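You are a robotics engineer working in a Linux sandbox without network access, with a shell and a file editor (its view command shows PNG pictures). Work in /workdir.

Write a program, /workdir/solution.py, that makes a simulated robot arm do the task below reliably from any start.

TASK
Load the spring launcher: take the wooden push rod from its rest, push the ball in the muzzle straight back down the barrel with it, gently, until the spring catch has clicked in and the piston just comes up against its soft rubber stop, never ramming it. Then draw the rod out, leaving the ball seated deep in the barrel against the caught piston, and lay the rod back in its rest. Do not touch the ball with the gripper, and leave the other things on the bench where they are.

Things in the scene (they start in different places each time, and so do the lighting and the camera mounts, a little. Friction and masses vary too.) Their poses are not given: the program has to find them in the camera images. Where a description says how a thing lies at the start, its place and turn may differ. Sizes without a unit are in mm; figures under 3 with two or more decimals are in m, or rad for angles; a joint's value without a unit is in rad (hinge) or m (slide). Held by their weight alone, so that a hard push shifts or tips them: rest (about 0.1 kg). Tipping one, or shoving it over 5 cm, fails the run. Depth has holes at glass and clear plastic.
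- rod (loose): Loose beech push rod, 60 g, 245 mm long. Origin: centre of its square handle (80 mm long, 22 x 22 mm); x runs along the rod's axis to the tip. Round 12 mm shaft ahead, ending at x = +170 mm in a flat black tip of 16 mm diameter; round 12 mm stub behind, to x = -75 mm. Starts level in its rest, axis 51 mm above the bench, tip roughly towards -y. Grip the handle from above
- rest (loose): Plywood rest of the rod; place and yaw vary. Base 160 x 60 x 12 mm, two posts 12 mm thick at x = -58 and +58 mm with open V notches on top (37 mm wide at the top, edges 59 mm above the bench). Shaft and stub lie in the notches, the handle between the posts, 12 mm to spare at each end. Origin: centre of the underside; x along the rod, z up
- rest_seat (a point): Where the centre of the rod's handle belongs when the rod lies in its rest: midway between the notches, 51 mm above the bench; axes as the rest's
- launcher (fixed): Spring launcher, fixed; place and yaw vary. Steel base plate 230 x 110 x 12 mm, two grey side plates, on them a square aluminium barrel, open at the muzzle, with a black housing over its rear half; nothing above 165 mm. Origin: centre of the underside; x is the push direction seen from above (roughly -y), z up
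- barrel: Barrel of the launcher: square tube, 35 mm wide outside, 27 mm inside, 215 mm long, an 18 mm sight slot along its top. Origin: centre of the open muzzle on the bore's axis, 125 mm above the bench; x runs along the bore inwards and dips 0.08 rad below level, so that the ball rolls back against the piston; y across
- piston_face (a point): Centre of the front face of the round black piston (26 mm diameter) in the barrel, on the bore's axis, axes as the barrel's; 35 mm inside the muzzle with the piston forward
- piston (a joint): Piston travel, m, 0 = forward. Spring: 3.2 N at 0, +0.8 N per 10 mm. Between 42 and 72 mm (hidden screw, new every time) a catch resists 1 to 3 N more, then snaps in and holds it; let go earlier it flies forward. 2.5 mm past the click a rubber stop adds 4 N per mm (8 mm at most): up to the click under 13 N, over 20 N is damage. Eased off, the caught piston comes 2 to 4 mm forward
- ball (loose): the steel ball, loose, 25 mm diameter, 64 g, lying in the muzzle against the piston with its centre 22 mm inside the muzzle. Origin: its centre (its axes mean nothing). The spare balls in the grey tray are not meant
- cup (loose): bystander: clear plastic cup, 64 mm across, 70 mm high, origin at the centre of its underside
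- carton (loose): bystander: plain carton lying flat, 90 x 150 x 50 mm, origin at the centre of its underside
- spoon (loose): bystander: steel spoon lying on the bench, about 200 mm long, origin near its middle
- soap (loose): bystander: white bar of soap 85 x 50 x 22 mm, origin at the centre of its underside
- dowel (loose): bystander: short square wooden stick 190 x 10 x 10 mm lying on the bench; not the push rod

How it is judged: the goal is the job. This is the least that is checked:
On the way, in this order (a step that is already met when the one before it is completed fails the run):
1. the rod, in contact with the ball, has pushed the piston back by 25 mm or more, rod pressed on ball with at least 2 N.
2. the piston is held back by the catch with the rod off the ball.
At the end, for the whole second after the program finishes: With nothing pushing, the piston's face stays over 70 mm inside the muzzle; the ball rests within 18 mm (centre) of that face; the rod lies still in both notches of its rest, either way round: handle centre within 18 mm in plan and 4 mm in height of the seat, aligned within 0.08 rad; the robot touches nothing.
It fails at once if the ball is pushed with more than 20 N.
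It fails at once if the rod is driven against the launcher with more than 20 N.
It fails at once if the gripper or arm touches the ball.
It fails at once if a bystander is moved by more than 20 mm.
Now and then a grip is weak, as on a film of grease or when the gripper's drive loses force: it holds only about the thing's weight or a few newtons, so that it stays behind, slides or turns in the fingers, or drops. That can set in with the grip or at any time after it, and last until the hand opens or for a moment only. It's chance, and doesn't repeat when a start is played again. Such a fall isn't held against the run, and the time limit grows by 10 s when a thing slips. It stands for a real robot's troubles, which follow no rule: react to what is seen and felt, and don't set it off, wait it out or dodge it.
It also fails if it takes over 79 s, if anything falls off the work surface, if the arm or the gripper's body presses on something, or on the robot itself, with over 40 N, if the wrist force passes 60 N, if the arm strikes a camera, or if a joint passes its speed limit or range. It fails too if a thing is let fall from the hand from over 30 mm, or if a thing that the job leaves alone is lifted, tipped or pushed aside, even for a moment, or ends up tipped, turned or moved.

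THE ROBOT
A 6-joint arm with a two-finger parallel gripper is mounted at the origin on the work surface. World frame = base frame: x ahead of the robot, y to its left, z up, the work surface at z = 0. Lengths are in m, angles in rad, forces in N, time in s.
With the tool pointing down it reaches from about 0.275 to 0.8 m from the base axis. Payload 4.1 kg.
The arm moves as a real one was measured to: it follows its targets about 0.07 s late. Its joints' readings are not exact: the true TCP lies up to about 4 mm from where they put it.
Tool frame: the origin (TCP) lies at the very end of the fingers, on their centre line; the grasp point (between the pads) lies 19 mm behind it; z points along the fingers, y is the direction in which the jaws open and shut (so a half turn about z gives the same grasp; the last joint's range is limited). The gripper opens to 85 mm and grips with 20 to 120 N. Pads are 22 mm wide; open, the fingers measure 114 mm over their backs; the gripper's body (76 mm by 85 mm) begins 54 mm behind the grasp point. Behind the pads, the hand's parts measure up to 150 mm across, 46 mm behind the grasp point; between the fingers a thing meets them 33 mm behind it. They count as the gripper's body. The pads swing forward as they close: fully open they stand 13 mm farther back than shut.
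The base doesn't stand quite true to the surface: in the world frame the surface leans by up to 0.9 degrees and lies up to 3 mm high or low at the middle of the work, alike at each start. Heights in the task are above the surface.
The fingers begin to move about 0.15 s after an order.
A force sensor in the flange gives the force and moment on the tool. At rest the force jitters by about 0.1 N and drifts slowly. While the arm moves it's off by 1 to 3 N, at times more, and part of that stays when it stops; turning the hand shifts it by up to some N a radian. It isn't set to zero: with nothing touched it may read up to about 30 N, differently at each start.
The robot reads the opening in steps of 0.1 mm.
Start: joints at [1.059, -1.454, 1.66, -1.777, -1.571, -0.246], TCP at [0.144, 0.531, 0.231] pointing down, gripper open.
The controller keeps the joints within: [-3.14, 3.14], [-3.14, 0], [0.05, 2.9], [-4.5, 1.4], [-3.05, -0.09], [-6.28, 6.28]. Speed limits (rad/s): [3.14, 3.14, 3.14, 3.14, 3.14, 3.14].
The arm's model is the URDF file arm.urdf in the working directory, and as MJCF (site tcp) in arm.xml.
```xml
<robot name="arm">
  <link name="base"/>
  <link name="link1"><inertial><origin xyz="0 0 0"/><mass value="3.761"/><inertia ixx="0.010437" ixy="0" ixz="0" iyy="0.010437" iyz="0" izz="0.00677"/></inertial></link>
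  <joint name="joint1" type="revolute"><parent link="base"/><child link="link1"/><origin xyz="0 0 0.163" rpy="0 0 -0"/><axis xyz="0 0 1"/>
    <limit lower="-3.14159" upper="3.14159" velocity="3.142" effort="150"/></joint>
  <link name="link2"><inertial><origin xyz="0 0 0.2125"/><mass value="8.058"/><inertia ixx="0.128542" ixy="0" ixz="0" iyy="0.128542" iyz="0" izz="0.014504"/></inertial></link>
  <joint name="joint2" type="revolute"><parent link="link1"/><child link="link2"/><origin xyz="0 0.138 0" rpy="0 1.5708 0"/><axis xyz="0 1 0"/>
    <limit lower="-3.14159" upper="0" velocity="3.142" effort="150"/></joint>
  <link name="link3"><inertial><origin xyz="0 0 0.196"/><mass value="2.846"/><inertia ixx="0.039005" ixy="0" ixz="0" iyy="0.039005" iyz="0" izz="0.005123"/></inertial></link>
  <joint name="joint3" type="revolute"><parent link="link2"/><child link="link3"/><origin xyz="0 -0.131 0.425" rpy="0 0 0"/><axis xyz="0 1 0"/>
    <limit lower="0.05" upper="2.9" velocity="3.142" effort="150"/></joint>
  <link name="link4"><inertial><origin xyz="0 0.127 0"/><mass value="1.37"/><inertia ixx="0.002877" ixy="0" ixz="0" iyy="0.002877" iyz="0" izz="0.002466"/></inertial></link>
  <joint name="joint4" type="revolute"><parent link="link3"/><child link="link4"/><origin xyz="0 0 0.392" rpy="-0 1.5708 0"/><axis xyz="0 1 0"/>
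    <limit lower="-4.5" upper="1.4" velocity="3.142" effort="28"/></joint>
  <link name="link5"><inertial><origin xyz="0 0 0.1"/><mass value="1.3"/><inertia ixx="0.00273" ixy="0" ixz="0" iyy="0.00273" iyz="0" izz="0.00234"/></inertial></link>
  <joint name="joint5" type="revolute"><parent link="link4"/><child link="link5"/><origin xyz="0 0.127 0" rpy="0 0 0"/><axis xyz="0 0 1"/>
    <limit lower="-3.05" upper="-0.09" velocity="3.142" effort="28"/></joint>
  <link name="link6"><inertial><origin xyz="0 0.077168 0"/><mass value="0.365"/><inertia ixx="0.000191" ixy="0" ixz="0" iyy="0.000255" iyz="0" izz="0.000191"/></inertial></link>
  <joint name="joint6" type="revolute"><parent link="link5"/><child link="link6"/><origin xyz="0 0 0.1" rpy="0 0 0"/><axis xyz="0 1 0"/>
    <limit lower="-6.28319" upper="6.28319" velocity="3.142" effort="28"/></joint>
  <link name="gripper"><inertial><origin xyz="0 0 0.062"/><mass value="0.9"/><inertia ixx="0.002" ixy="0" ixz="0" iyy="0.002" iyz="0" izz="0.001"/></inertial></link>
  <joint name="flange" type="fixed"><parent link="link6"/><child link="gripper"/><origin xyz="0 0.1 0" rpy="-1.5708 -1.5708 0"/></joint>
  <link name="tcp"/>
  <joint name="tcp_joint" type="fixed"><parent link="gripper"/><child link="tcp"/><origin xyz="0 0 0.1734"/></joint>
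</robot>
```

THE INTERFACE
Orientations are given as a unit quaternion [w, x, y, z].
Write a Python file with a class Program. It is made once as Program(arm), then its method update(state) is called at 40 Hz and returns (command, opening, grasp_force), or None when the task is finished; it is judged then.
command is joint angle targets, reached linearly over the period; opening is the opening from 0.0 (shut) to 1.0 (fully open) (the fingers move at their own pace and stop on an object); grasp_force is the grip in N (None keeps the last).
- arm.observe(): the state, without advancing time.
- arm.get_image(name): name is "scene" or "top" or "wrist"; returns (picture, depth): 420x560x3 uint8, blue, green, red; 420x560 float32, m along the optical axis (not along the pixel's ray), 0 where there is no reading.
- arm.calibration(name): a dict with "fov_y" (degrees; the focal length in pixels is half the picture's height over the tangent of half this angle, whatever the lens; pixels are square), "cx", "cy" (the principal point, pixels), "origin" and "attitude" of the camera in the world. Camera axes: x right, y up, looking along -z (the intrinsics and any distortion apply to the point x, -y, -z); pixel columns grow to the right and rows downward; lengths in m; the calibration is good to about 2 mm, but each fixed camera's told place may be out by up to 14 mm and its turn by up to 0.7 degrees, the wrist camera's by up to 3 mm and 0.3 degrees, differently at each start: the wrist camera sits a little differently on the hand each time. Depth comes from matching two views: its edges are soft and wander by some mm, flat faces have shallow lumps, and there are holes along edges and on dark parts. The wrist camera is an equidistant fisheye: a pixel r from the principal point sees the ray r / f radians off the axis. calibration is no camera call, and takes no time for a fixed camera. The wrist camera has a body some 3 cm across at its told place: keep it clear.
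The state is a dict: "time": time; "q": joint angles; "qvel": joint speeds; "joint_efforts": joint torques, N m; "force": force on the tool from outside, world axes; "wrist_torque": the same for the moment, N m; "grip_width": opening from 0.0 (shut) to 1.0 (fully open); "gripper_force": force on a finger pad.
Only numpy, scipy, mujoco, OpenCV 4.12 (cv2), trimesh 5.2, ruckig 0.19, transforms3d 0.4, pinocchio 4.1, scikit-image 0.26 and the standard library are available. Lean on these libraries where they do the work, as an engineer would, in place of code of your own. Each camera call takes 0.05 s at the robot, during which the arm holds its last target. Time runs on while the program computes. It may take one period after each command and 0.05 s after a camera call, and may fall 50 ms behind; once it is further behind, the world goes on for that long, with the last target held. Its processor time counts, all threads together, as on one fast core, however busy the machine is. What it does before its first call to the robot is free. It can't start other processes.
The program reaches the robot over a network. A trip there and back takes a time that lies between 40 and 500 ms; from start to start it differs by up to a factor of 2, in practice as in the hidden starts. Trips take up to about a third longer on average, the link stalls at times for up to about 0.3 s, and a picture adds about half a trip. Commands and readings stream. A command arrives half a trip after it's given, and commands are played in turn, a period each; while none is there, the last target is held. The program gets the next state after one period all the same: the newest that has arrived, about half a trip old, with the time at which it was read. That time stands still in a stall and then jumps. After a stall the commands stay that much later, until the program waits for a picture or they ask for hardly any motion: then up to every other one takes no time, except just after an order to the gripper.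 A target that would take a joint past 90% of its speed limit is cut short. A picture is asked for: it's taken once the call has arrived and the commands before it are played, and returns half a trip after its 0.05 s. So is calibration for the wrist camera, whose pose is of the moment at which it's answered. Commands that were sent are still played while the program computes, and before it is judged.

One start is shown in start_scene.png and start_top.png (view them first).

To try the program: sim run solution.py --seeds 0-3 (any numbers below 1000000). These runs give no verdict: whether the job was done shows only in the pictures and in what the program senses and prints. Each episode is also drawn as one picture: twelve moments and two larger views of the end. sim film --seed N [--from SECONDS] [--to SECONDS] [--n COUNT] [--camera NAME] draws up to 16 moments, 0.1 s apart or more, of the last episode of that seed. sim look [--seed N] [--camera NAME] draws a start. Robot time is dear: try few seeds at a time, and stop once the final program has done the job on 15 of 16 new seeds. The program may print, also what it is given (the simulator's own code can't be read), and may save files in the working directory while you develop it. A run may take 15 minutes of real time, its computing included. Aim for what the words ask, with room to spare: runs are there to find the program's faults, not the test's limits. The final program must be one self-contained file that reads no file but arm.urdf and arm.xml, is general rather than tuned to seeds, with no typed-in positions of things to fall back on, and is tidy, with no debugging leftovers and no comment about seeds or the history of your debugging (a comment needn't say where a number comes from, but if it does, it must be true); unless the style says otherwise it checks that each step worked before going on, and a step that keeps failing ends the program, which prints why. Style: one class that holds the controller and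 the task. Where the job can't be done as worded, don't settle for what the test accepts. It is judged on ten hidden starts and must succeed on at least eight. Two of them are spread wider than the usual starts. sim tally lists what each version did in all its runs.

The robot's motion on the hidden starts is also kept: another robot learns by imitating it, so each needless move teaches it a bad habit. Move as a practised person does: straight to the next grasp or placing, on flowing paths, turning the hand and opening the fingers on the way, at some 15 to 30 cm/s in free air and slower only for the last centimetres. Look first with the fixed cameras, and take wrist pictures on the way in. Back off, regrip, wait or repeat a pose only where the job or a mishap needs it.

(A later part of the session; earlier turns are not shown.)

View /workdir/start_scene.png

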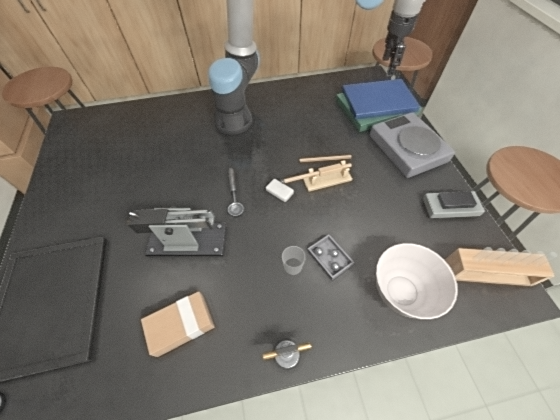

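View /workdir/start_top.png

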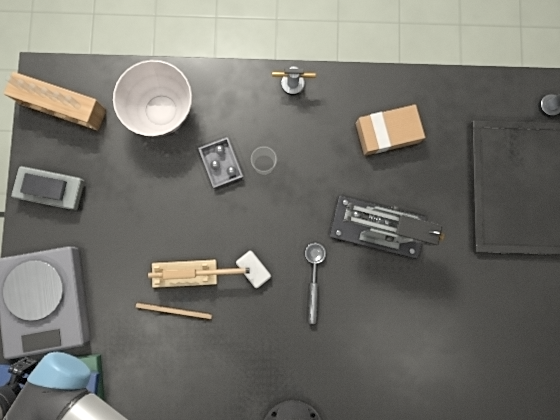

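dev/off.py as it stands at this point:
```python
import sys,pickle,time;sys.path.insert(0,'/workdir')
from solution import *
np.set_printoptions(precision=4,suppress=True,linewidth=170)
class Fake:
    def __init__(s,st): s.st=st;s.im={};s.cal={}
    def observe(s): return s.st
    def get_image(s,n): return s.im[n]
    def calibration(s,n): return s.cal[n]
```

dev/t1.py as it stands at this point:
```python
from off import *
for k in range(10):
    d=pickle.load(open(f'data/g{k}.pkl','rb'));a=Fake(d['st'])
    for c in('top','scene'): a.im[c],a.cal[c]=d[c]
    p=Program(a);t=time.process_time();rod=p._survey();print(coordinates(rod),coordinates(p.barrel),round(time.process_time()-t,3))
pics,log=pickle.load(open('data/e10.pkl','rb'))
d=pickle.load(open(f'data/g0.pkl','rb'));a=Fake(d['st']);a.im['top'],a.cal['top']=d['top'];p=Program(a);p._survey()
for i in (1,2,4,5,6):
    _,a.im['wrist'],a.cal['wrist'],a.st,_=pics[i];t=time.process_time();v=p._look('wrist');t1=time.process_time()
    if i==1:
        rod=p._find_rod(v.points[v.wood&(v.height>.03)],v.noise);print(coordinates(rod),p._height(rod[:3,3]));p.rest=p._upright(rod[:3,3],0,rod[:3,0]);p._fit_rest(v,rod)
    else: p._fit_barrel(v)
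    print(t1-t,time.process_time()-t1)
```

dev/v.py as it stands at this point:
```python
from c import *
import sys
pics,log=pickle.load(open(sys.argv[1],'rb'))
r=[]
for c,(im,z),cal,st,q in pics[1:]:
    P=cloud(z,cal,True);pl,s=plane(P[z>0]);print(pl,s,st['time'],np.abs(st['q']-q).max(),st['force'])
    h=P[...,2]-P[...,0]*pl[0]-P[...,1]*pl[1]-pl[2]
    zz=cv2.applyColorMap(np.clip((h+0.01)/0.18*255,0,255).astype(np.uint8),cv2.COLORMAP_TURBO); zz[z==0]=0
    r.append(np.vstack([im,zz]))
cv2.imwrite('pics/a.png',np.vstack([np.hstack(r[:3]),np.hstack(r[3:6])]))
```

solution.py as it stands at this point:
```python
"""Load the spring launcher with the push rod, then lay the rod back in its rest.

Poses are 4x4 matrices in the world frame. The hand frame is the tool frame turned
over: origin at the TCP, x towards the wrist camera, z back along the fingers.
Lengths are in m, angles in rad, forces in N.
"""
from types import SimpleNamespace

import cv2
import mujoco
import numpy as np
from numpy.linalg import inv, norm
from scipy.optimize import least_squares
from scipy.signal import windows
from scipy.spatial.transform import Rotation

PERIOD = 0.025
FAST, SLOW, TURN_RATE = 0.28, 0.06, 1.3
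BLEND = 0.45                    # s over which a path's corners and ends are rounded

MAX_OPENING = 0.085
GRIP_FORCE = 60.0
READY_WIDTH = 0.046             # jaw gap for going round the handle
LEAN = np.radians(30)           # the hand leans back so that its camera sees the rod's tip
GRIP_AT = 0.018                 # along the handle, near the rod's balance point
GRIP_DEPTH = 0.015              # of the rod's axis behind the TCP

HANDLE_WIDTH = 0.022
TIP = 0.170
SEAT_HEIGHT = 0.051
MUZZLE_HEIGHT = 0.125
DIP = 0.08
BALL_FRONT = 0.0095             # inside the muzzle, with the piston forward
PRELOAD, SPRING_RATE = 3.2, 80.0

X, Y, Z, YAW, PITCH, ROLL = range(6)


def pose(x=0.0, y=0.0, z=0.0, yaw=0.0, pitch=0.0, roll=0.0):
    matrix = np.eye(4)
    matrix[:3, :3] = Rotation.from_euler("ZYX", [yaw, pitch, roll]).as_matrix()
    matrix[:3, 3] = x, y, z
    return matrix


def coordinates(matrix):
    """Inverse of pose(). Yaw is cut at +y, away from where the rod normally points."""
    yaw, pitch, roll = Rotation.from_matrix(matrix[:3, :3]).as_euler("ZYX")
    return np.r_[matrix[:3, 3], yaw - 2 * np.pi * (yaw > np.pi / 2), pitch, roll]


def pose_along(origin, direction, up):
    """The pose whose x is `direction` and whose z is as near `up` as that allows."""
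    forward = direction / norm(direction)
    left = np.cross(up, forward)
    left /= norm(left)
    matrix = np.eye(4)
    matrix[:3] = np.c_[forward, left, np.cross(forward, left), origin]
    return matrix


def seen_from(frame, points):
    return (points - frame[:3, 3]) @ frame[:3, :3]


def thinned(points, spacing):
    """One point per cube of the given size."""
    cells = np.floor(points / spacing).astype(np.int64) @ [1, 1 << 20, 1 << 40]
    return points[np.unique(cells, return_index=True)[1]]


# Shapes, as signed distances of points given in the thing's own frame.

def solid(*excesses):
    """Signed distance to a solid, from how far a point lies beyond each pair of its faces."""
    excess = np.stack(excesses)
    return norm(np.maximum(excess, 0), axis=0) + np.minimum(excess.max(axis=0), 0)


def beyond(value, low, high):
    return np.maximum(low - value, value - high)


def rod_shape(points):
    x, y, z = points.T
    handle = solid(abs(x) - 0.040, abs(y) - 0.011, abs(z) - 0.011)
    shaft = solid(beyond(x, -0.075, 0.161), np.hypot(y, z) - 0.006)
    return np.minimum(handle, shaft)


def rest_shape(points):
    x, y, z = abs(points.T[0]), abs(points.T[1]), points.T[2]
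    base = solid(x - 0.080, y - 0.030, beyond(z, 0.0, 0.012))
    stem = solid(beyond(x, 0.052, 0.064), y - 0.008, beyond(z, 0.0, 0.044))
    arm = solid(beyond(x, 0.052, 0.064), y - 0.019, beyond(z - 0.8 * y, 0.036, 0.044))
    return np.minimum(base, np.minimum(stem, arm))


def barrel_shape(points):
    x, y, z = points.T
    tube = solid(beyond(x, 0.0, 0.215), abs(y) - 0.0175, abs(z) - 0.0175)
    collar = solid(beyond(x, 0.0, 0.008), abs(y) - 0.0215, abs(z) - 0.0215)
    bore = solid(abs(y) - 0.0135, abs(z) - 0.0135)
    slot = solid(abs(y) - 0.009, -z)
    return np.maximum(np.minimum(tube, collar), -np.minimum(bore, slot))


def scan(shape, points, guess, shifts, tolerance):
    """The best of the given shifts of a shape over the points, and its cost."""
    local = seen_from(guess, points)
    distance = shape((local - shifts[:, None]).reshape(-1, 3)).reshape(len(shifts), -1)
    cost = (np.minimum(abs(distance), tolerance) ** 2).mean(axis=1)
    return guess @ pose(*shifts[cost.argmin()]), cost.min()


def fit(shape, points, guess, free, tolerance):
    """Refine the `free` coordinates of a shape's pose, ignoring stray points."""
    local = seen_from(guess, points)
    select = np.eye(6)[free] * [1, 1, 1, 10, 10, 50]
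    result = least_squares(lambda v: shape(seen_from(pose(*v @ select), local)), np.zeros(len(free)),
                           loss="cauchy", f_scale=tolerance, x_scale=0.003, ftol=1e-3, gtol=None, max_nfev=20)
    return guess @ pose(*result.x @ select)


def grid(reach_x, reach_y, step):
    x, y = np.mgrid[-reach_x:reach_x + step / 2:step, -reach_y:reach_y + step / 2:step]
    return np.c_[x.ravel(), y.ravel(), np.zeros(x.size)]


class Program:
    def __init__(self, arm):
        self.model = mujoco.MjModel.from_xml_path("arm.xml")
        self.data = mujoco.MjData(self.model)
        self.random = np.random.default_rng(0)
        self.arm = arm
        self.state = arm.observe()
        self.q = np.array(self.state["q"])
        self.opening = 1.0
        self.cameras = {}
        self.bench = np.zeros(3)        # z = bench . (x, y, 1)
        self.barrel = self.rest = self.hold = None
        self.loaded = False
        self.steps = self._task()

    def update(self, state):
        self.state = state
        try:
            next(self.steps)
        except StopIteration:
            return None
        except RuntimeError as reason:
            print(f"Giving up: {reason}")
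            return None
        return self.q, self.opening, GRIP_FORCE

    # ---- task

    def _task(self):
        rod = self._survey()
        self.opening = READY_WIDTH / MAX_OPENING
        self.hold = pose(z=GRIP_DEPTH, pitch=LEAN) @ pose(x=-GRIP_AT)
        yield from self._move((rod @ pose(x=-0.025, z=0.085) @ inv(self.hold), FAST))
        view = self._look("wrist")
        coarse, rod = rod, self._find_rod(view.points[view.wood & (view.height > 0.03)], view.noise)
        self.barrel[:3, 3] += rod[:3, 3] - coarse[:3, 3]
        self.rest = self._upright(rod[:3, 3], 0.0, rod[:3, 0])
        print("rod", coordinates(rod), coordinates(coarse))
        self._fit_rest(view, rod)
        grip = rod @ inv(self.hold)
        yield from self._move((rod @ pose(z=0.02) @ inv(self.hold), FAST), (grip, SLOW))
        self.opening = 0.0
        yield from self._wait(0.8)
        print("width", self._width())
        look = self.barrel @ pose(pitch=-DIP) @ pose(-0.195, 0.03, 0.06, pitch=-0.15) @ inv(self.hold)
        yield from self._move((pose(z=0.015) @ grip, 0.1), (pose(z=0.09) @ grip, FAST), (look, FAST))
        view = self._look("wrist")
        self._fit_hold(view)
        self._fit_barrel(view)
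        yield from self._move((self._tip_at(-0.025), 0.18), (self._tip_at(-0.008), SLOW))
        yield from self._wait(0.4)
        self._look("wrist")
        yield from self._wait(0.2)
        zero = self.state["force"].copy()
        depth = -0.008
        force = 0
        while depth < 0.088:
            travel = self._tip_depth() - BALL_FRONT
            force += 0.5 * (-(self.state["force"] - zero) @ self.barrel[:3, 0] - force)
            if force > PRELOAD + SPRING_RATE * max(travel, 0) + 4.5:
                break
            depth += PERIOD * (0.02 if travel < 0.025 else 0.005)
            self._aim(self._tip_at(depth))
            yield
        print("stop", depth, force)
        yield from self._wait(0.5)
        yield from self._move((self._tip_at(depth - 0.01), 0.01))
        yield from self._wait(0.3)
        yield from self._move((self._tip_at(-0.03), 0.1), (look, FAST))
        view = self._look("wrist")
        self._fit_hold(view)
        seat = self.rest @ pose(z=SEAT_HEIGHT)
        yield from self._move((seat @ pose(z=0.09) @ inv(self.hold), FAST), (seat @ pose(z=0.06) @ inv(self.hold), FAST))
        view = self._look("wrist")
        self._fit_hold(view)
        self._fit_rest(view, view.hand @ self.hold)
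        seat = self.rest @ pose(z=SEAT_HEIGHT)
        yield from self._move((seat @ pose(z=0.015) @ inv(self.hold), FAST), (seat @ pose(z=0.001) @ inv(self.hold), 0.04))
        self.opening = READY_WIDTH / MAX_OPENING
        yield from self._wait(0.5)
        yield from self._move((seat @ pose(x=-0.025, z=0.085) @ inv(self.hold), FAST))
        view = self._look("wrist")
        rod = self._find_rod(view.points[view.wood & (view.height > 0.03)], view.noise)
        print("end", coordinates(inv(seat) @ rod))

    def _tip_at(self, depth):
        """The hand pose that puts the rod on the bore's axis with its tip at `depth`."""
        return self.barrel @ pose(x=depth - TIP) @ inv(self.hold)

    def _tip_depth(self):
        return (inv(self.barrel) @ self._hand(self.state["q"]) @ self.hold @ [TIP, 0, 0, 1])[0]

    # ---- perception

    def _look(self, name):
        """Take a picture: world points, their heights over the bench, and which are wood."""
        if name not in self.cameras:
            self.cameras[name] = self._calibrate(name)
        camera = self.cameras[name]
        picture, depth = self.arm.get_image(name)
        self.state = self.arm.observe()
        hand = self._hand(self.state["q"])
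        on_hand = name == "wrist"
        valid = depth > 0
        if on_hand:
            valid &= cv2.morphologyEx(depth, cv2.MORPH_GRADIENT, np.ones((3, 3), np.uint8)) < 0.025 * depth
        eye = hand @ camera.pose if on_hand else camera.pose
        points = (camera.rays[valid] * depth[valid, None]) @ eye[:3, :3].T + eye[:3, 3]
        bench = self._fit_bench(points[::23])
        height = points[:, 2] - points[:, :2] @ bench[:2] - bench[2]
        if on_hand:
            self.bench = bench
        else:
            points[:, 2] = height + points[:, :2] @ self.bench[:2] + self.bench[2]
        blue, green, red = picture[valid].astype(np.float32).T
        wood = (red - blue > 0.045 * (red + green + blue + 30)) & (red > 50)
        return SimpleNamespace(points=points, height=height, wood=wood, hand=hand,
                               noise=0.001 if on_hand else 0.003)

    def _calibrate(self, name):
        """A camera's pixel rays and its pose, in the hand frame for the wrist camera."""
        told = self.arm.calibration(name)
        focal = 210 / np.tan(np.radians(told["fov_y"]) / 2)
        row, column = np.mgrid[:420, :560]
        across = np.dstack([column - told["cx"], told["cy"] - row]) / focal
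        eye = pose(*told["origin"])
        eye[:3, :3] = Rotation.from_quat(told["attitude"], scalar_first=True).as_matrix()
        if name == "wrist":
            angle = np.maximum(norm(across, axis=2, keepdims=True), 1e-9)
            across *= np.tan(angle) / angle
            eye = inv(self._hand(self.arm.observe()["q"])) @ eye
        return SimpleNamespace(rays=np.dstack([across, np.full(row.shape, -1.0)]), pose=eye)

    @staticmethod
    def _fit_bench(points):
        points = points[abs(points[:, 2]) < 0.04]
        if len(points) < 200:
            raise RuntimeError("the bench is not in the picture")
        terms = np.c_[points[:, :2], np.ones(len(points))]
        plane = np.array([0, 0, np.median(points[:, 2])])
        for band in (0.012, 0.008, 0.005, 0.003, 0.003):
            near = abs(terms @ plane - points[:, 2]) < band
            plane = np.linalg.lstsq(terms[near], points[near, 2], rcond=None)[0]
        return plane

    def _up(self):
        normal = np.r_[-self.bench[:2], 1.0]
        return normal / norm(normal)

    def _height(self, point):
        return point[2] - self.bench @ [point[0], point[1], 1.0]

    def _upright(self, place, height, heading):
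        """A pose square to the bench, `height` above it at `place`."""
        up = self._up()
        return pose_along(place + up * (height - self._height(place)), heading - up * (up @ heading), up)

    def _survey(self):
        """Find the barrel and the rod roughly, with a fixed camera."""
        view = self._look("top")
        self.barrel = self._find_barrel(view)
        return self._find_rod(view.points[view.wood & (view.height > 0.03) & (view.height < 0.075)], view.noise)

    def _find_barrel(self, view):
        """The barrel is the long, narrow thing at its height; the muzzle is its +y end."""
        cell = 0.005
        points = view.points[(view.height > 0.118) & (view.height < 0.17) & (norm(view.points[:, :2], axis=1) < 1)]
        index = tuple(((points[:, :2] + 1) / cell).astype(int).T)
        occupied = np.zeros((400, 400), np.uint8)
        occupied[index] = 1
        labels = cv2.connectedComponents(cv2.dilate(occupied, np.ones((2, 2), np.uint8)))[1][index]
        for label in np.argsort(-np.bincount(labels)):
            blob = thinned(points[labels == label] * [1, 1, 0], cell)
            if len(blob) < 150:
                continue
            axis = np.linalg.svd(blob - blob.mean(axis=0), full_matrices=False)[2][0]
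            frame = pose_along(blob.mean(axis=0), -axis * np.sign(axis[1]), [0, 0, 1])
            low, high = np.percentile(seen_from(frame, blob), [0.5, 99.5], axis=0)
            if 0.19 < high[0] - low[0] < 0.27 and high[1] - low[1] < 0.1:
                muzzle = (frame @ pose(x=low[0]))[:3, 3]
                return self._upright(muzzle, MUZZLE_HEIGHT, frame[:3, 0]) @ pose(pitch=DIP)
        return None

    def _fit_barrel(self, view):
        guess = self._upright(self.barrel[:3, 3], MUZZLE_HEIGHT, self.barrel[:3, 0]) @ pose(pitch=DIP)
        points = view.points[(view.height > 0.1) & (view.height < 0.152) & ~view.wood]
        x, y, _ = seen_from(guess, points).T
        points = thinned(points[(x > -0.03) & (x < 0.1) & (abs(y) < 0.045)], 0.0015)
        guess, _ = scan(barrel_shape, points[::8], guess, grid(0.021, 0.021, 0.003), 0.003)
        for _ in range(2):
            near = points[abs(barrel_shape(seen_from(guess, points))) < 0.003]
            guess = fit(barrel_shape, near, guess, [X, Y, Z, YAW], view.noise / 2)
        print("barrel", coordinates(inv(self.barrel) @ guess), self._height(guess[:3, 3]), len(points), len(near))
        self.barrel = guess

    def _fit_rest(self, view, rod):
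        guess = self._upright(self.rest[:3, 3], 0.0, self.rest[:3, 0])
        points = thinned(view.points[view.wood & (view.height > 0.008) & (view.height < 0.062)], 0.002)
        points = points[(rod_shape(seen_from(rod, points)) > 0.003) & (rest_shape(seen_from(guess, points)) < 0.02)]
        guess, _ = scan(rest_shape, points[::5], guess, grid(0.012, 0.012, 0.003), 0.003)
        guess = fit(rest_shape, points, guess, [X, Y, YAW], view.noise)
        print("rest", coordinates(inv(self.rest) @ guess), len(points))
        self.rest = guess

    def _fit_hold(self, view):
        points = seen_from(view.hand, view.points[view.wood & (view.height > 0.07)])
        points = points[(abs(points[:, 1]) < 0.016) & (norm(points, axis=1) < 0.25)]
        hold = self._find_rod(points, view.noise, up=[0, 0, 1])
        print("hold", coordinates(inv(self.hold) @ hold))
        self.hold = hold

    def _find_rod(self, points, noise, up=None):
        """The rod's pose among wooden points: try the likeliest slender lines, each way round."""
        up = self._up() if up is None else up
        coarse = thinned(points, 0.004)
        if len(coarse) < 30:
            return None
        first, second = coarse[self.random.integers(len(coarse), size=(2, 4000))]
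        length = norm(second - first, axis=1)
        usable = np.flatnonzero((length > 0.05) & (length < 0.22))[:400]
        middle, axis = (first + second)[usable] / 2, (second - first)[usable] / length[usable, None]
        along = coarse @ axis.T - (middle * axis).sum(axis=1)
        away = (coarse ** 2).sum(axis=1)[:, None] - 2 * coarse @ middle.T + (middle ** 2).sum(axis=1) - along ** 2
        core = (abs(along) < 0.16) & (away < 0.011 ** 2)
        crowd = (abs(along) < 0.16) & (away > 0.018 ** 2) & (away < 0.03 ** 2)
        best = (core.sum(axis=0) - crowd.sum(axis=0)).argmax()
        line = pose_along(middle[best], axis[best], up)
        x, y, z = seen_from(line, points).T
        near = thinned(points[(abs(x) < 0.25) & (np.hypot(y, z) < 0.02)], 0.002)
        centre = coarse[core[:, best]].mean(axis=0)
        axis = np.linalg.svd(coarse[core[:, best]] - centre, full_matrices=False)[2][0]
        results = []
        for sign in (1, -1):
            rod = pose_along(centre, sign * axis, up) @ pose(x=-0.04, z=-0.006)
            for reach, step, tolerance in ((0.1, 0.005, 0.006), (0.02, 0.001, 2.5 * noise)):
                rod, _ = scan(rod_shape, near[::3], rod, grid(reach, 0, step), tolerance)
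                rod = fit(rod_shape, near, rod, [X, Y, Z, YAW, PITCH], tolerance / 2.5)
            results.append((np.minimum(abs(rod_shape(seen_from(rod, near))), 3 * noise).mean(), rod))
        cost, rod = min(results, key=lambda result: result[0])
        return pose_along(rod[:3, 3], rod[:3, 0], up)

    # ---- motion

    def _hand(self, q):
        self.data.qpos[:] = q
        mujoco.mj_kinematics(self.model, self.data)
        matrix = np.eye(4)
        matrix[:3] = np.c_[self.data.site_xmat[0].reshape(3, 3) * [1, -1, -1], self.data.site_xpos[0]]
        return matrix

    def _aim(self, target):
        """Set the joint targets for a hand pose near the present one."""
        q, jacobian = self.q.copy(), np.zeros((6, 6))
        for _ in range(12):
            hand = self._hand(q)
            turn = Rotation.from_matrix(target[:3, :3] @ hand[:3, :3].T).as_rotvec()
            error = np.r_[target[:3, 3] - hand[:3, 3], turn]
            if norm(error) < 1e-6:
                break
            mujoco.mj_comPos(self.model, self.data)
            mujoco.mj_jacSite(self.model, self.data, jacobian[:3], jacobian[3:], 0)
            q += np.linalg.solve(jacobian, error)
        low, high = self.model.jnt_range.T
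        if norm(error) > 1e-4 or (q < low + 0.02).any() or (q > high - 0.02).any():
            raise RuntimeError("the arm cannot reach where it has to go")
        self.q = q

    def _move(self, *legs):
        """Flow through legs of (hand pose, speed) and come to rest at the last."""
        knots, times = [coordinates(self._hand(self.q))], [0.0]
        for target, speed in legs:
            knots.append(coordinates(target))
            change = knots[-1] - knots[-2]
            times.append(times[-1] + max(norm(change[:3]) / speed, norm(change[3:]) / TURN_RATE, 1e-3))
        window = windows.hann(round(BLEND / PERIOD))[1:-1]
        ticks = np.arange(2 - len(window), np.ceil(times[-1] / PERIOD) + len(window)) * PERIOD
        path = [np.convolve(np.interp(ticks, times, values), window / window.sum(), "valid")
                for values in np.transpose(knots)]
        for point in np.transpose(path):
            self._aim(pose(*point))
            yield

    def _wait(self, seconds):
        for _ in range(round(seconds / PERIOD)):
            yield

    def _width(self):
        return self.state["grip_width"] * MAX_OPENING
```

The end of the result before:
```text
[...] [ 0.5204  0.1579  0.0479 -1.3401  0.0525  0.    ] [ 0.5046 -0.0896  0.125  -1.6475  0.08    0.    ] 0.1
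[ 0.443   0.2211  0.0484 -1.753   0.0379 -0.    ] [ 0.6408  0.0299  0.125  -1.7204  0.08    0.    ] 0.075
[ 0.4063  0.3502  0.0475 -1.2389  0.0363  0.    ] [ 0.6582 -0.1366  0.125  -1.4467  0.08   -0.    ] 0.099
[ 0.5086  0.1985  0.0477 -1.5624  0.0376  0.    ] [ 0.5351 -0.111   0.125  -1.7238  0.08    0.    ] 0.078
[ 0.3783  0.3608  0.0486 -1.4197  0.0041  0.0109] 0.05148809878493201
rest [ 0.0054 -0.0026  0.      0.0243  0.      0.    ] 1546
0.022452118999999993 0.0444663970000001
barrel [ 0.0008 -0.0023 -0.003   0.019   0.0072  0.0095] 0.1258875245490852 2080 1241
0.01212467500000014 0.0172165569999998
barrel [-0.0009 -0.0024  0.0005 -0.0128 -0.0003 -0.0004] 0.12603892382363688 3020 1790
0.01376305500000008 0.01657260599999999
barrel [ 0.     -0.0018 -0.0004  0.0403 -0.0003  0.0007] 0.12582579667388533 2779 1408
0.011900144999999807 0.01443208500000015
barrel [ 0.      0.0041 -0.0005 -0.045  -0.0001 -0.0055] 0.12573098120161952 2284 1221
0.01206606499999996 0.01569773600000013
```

```bash
cd /workdir; python3 - <<'E'
s=open('solution.py').read()
a=s.index('    select = np.eye(6)[free]');b=s.index('def grid(')
s=s[:a]+'''    select = np.eye(6)[free] * [1, 1, 1, 10, 10, 50]

    def softened(change):
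        distance = shape(seen_from(pose(*change @ select), local))
        return np.arctan(distance / tolerance)

    result = least_squares(softened, np.zeros(len(free)), x_scale=0.003, ftol=1e-4, max_nfev=30)
    return guess @ pose(*result.x @ select)


'''+s[b:]
s=s.replace('''        for _ in range(2):
            near = points[abs(barrel_shape(seen_from(guess, points))) < 0.003]
            guess = fit(barrel_shape, near, guess, [X, Y, Z, YAW], view.noise / 2)
''','''        for tolerance in (0.003, 0.001):
            near = points[abs(barrel_shape(seen_from(guess, points))) < 2.5 * tolerance]
            guess = fit(barrel_shape, near, guess, [X, Y, Z, YAW], tolerance)
''')
s=s.replace("[X, Y, Z, YAW, PITCH], tolerance / 2.5)","[X, Y, Z, YAW, PITCH], tolerance / 1.5)").replace("[X, Y, YAW], view.noise)","[X, Y, YAW], 0.002)")
open('solution.py','w').write(s)
E
cat >> dev/off.py <<'E'
def section(shape,T,pts,axes,sel,ra,rb,at=0.0,S=6):
    L=seen_from(T,pts)*1000;L=L[sel(L)];i,j=axes;k=3-i-j
    a,b=np.meshgrid(np.arange(ra[0],ra[1],1/S),np.arange(rb[1],rb[0],-1/S));G=np.zeros((a.size,3));G[:,i]=a.ravel();G[:,j]=b.ravel();G[:,k]=at
    im=np.where((shape(G/1000)<0).reshape(a.shape)[...,None],(90,60,30),(0,0,0)).astype(np.uint8)
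    u=((L[:,i]-ra[0])*S).astype(int);v=((rb[1]-L[:,j])*S).astype(int);ok=(u>=0)&(u<im.shape[1])&(v>=0)&(v<im.shape[0]);im[v[ok],u[ok]]=(0,255,255)
    return im
def tile(rows):
    rows=[np.hstack([np.pad(i,((0,max(j.shape[0] for j in r)-i.shape[0]+4),(0,4),(0,0)),constant_values=70) for i in r]) for r in rows];w=max(r.shape[1] for r in rows)
    return np.vstack([np.pad(r,((0,0),(0,w-r.shape[1]),(0,0))) for r in rows])
def show_barrel(T,P): return [section(barrel_shape,T,P,(1,2),lambda L:(L[:,0]>-4)&(L[:,0]<7),(-30,30),(-28,28),4),section(barrel_shape,T,P,(1,2),lambda L:(L[:,0]>14)&(L[:,0]<100),(-30,30),(-28,28),30),section(barrel_shape,T,P,(0,1),lambda L:(L[:,2]>15)&(L[:,2]<24),(-10,110),(-28,28),16),section(barrel_shape,T,P,(0,2),lambda L:(abs(L[:,1])>10)&(abs(L[:,1])<20),(-10,50),(-28,28),15)]
def show_rod(T,P): return [section(rod_shape,T,P,(0,1),lambda L:(abs(L[:,2])<16),(-80,180),(-20,20),0,3),section(rod_shape,T,P,(0,2),lambda L:(abs(L[:,1])<12),(-80,180),(-20,20),0,3),section(rod_shape,T,P,(1,2),lambda L:(L[:,0]>70),(-10,10),(-10,10),100)]
def show_rest(T,P): return [section(rest_shape,T,P,(0,1),lambda L:(L[:,2]>9)&(L[:,2]<15),(-90,90),(-35,35),6,4),section(rest_shape,T,P,(0,2),lambda L:(abs(L[:,1])<30),(-90,90),(0,70),7,4),section(rest_shape,T,P,(1,2),lambda L:(abs(L[:,0]-56)<8),(-35,35),(0,70),58,4)]
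E
cat > dev/t1.py <<'E'
from off import *
pics,log=pickle.load(open('data/e10.pkl','rb'))
d=pickle.load(open(f'data/g0.pkl','rb'));a=Fake(d['st']);a.im['top'],a.cal['top']=d['top'];p=Program(a);p._survey();rows=[]
for i in (1,2,4,5,6):
    _,a.im['wrist'],a.cal['wrist'],a.st,_=pics[i];t=time.process_time();v=p._look('wrist');t1=time.process_time()
    if i==1:
        rod=p._find_rod(v.points[v.wood&(v.height>.03)],v.noise);print(coordinates(rod),p._height(rod[:3,3]));p.rest=p._upright(rod[:3,3],0,rod[:3,0]);p._fit_rest(v,rod)
    else: p._fit_barrel(v)
    print(t1-t,time.process_time()-t1)
    if i==1: rows+=[show_rod(rod,v.points[v.wood]),show_rest(p.rest,v.points[v.wood])]
    else: rows.append(show_barrel(p.barrel,v.points))
cv2.imwrite('pics/a.png',tile(rows))
E
OMP_NUM_THREADS=1 OPENBLAS_NUM_THREADS=1 python3 dev/t1.py
```

View /workdir/pics/a.png

```text
[ 0.3783  0.3607  0.0486 -1.4196  0.0039  0.0109] 0.051460321299532576
rest [ 0.0051 -0.0026  0.      0.0244  0.      0.    ] 1546
0.019321457999999958 0.06489392500000002
barrel [ 0.0008 -0.0013 -0.0029  0.0354  0.007   0.0096] 0.12591440029868242 2080 1267
0.011735103999999996 0.024481899999999945
barrel [-0.0011 -0.0043  0.0004 -0.0528 -0.0004 -0.0017] 0.12602896997449756 3020 1916
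0.011296793999999943 0.03125751200000004
barrel [ 0.0005  0.0032 -0.0004 -0.0211 -0.0001  0.0039] 0.12579213583292947 2776 1416
0.012476204000000046 0.03464759399999995
barrel [-0.0005 -0.0027 -0.0004 -0.0089 -0.0001 -0.0006] 0.12579377792959 2301 1273
0.012691674999999902 0.02395439899999996
```

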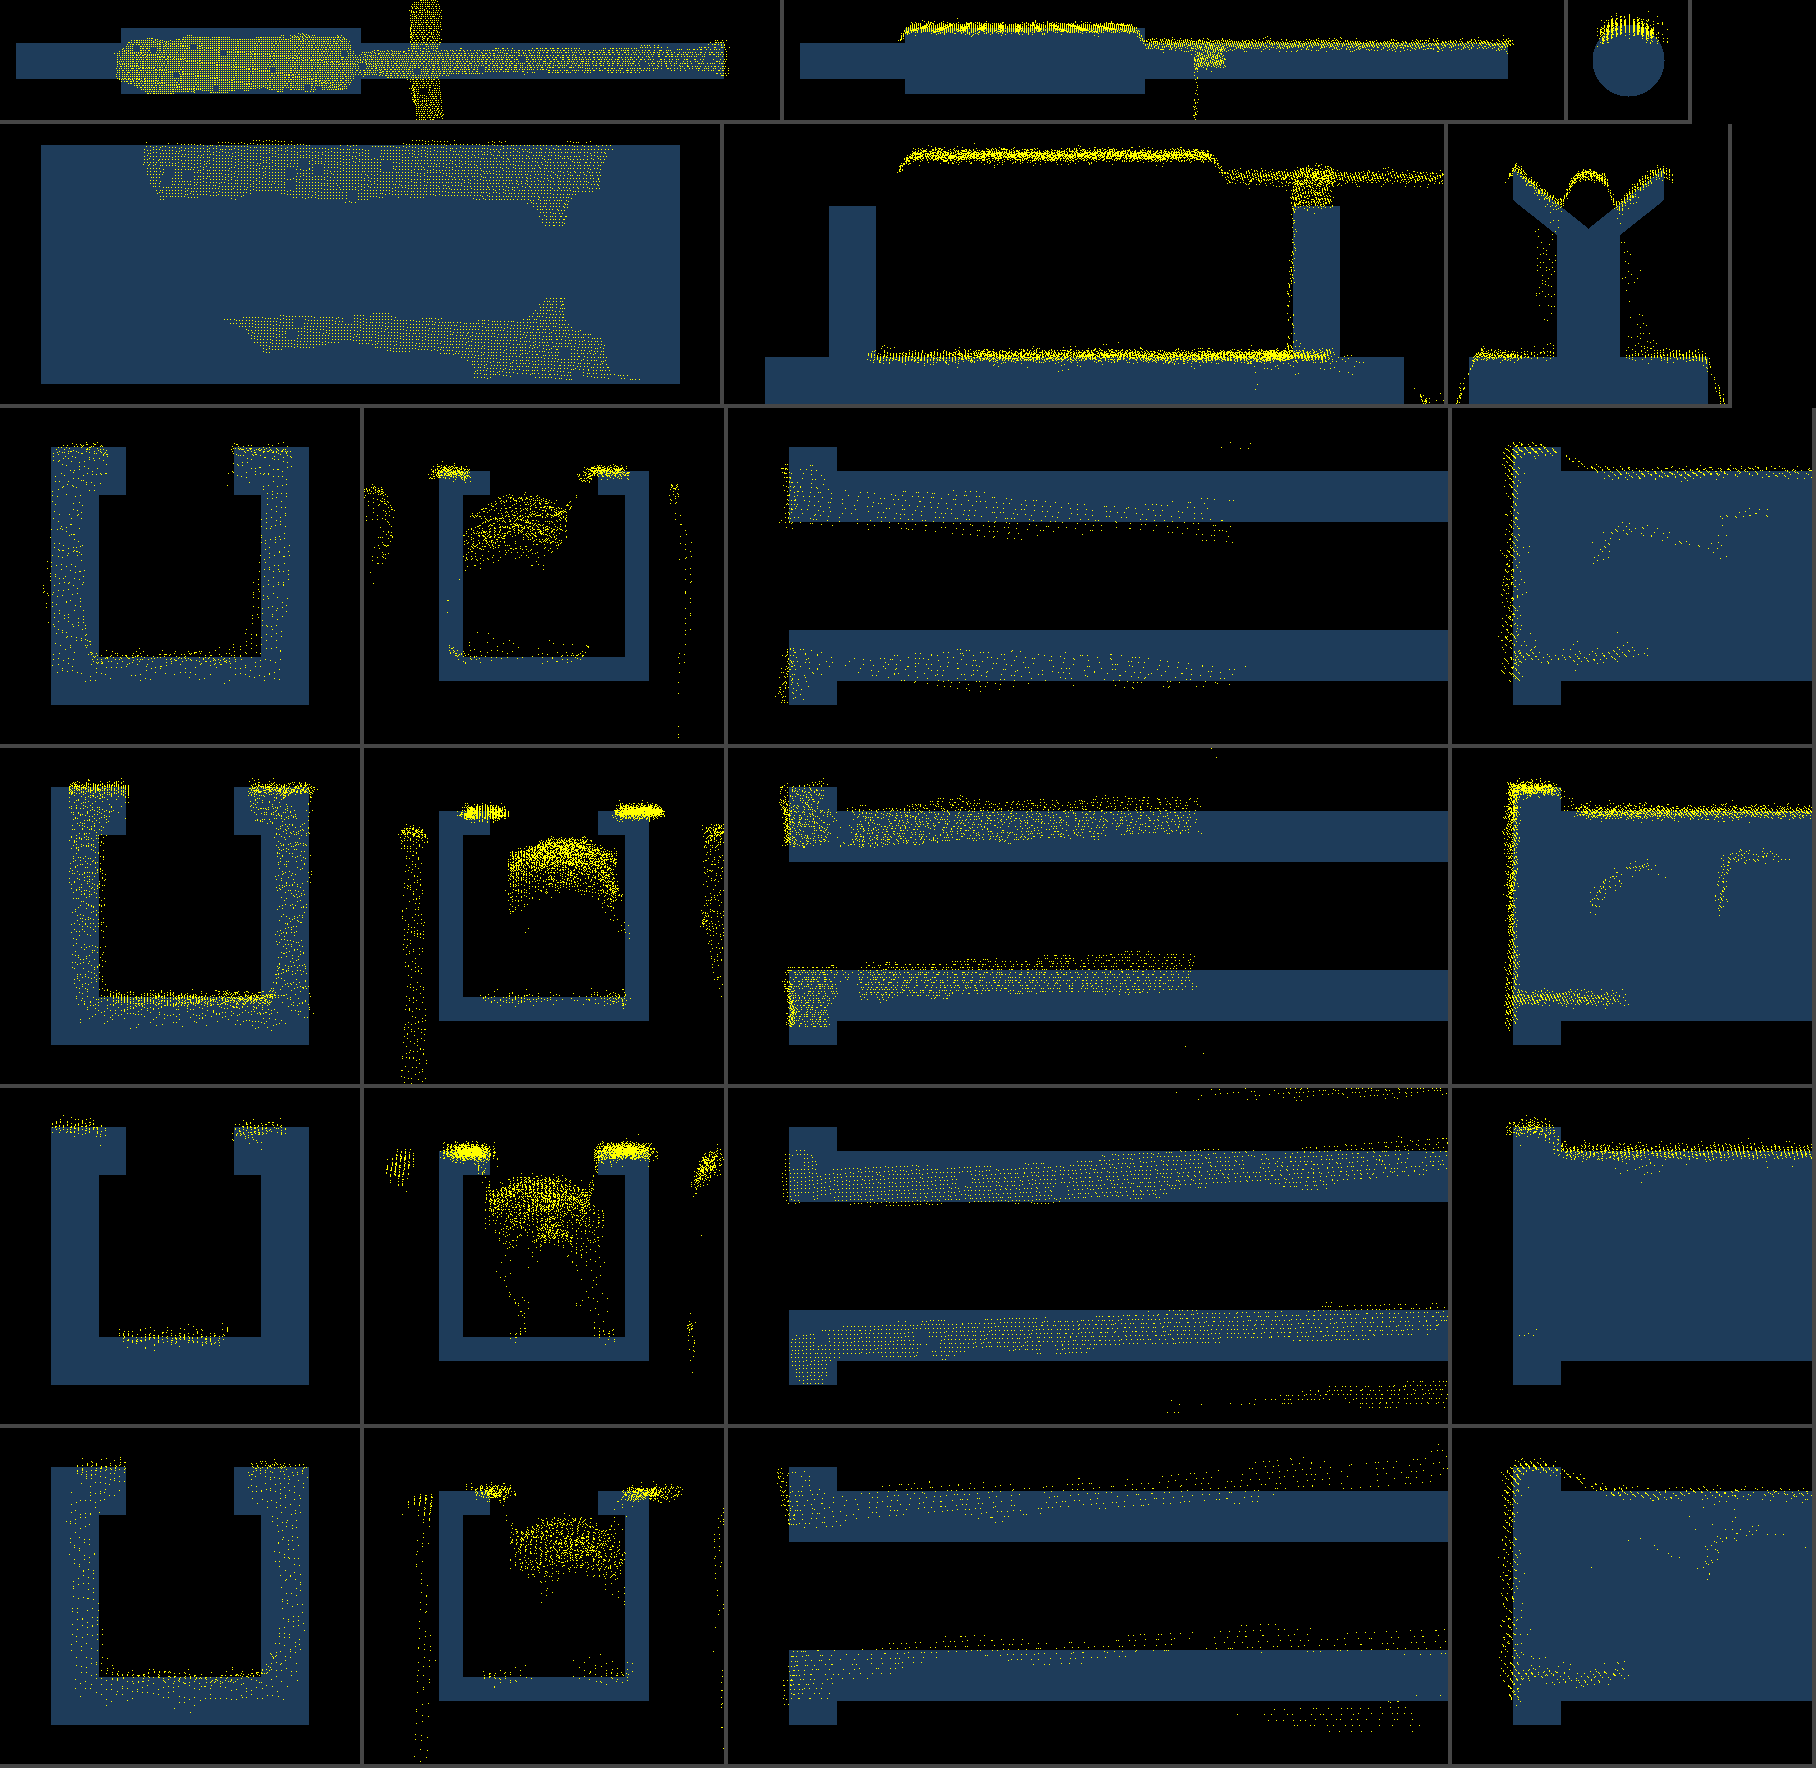

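```bash
cd /workdir; python3 - <<'E'
s=open('solution.py').read()
s=s.replace('''def grid(''','''def centred(points, guess, paired=False):
    """Move a pose sideways onto the middle of a strip of points, or of a pair of strips."""
    x, y, _ = seen_from(guess, points).T
    terms = np.c_[np.ones(len(x)), x, np.sign(y) * paired]
    offset, slope, _ = np.linalg.lstsq(terms, y, rcond=None)[0]
    return guess @ pose(y=offset, yaw=slope)


def grid(''')
s=s.replace('''        for tolerance in (0.003, 0.001):
            near = points[abs(barrel_shape(seen_from(guess, points))) < 2.5 * tolerance]
            guess = fit(barrel_shape, near, guess, [X, Y, Z, YAW], tolerance)
''','''        for tolerance in (0.003, 0.002, 0.001):
            near = points[abs(barrel_shape(seen_from(guess, points))) < 2.5 * tolerance]
            guess = fit(barrel_shape, near, guess, [X, Z], tolerance)
            x, y, z = seen_from(guess, points).T
            rails = points[(x > 0.014) & (abs(z - 0.0175) < 0.0018) & (abs(y) < 0.024)]
            guess = centred(rails, guess, paired=True)
''')
s=s.replace('''        cost, rod = min(results, key=lambda result: result[0])
''','''        cost, rod = min(results, key=lambda result: result[0])
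        x, y, z = seen_from(rod, near).T
        top = (z > 0) & (abs(y) < np.where(abs(x) < 0.04, 0.015, 0.009)) & (abs(abs(x) - 0.058) > 0.016)
        rod = centred(near[top], rod)
''')
s=s.replace('''    @staticmethod
    def _fit_bench''','''    def _centre_camera(self, view):
        """Correct the wrist camera's sideways place: the pads' faces must be symmetric."""
        x, y, z = seen_from(view.hand, view.points).T
        faces = []
        for side in (1, -1):
            across = y[(abs(x) < 0.008) & (abs(z - 0.024) < 0.012) & (abs(side * y - self._width() / 2) < 0.006)]
            if len(across) < 30:
                return
            crowding = (abs(across - across[:, None]) < 0.0006).sum(axis=1)
            faces.append(across[crowding.argmax()])
        error = np.mean(faces)
        print("pads", faces, self._width())
        self.cameras["wrist"].pose[1, 3] -= error
        view.points -= error * view.hand[:3, 1]

    @staticmethod
    def _fit_bench''')
s=s.replace('''        coarse, rod = rod,''','''        self._centre_camera(view)
        coarse, rod = rod,''')
s=s.replace('''        self._fit_rest(view, rod)
''','''        self._fit_rest(view, rod, [X])
''').replace("self._fit_rest(view, view.hand @ self.hold)","self._fit_rest(view, view.hand @ self.hold, [X, Y, YAW])").replace("def _fit_rest(self, view, rod)","def _fit_rest(self, view, rod, free)").replace("grid(0.012, 0.012, 0.003), 0.003)\n        guess = fit(rest_shape, points, guess, [X, Y, YAW]","grid(0.015, 0.012 * (Y in free), 0.003), 0.003)\n        guess = fit(rest_shape, points, guess, free")
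open('solution.py','w').write(s)
E
sed -i 's/p._fit_rest(v,rod)/p._fit_rest(v,rod,[0])/; s/;t1=time.process_time()/;p._centre_camera(v);t1=time.process_time()/' dev/t1.py
OMP_NUM_THREADS=1 OPENBLAS_NUM_THREADS=1 python3 dev/t1.py
cat > dev/run.sh <<'E'
cd /workdir; cat solution.py dev/log_tail.py $2 > dev/logged.py; sim run dev/logged.py --seeds $1
E
```

View /workdir/pics/a.png

```text
[ 0.377   0.3605  0.0486 -1.4081  0.0038  0.0109] 0.0514611674450483
rest [ 0.0051 -0.      0.     -0.      0.      0.    ] 1548
0.023294129000000052 0.06257694399999991
barrel [ 0.0008 -0.0029 -0.003   0.0094  0.0073  0.0094] 0.1258604251073072 2080 1203
0.015006076000000035 0.011918314999999957
barrel [-0.0009 -0.0009  0.0005  0.0034 -0.0003  0.0004] 0.12599173322809143 3020 1763
0.013677665000000006 0.017336746999999986
barrel [ 0.0004 -0.0011 -0.0004  0.0003 -0.0002 -0.0006] 0.12573417240166884 2778 1393
0.015593046 0.01698075600000004
barrel [-0.0005  0.0015 -0.0005 -0.011  -0.     -0.0023] 0.12570063183373906 2294 1196
0.016534285999999954 0.014782505999999973
```

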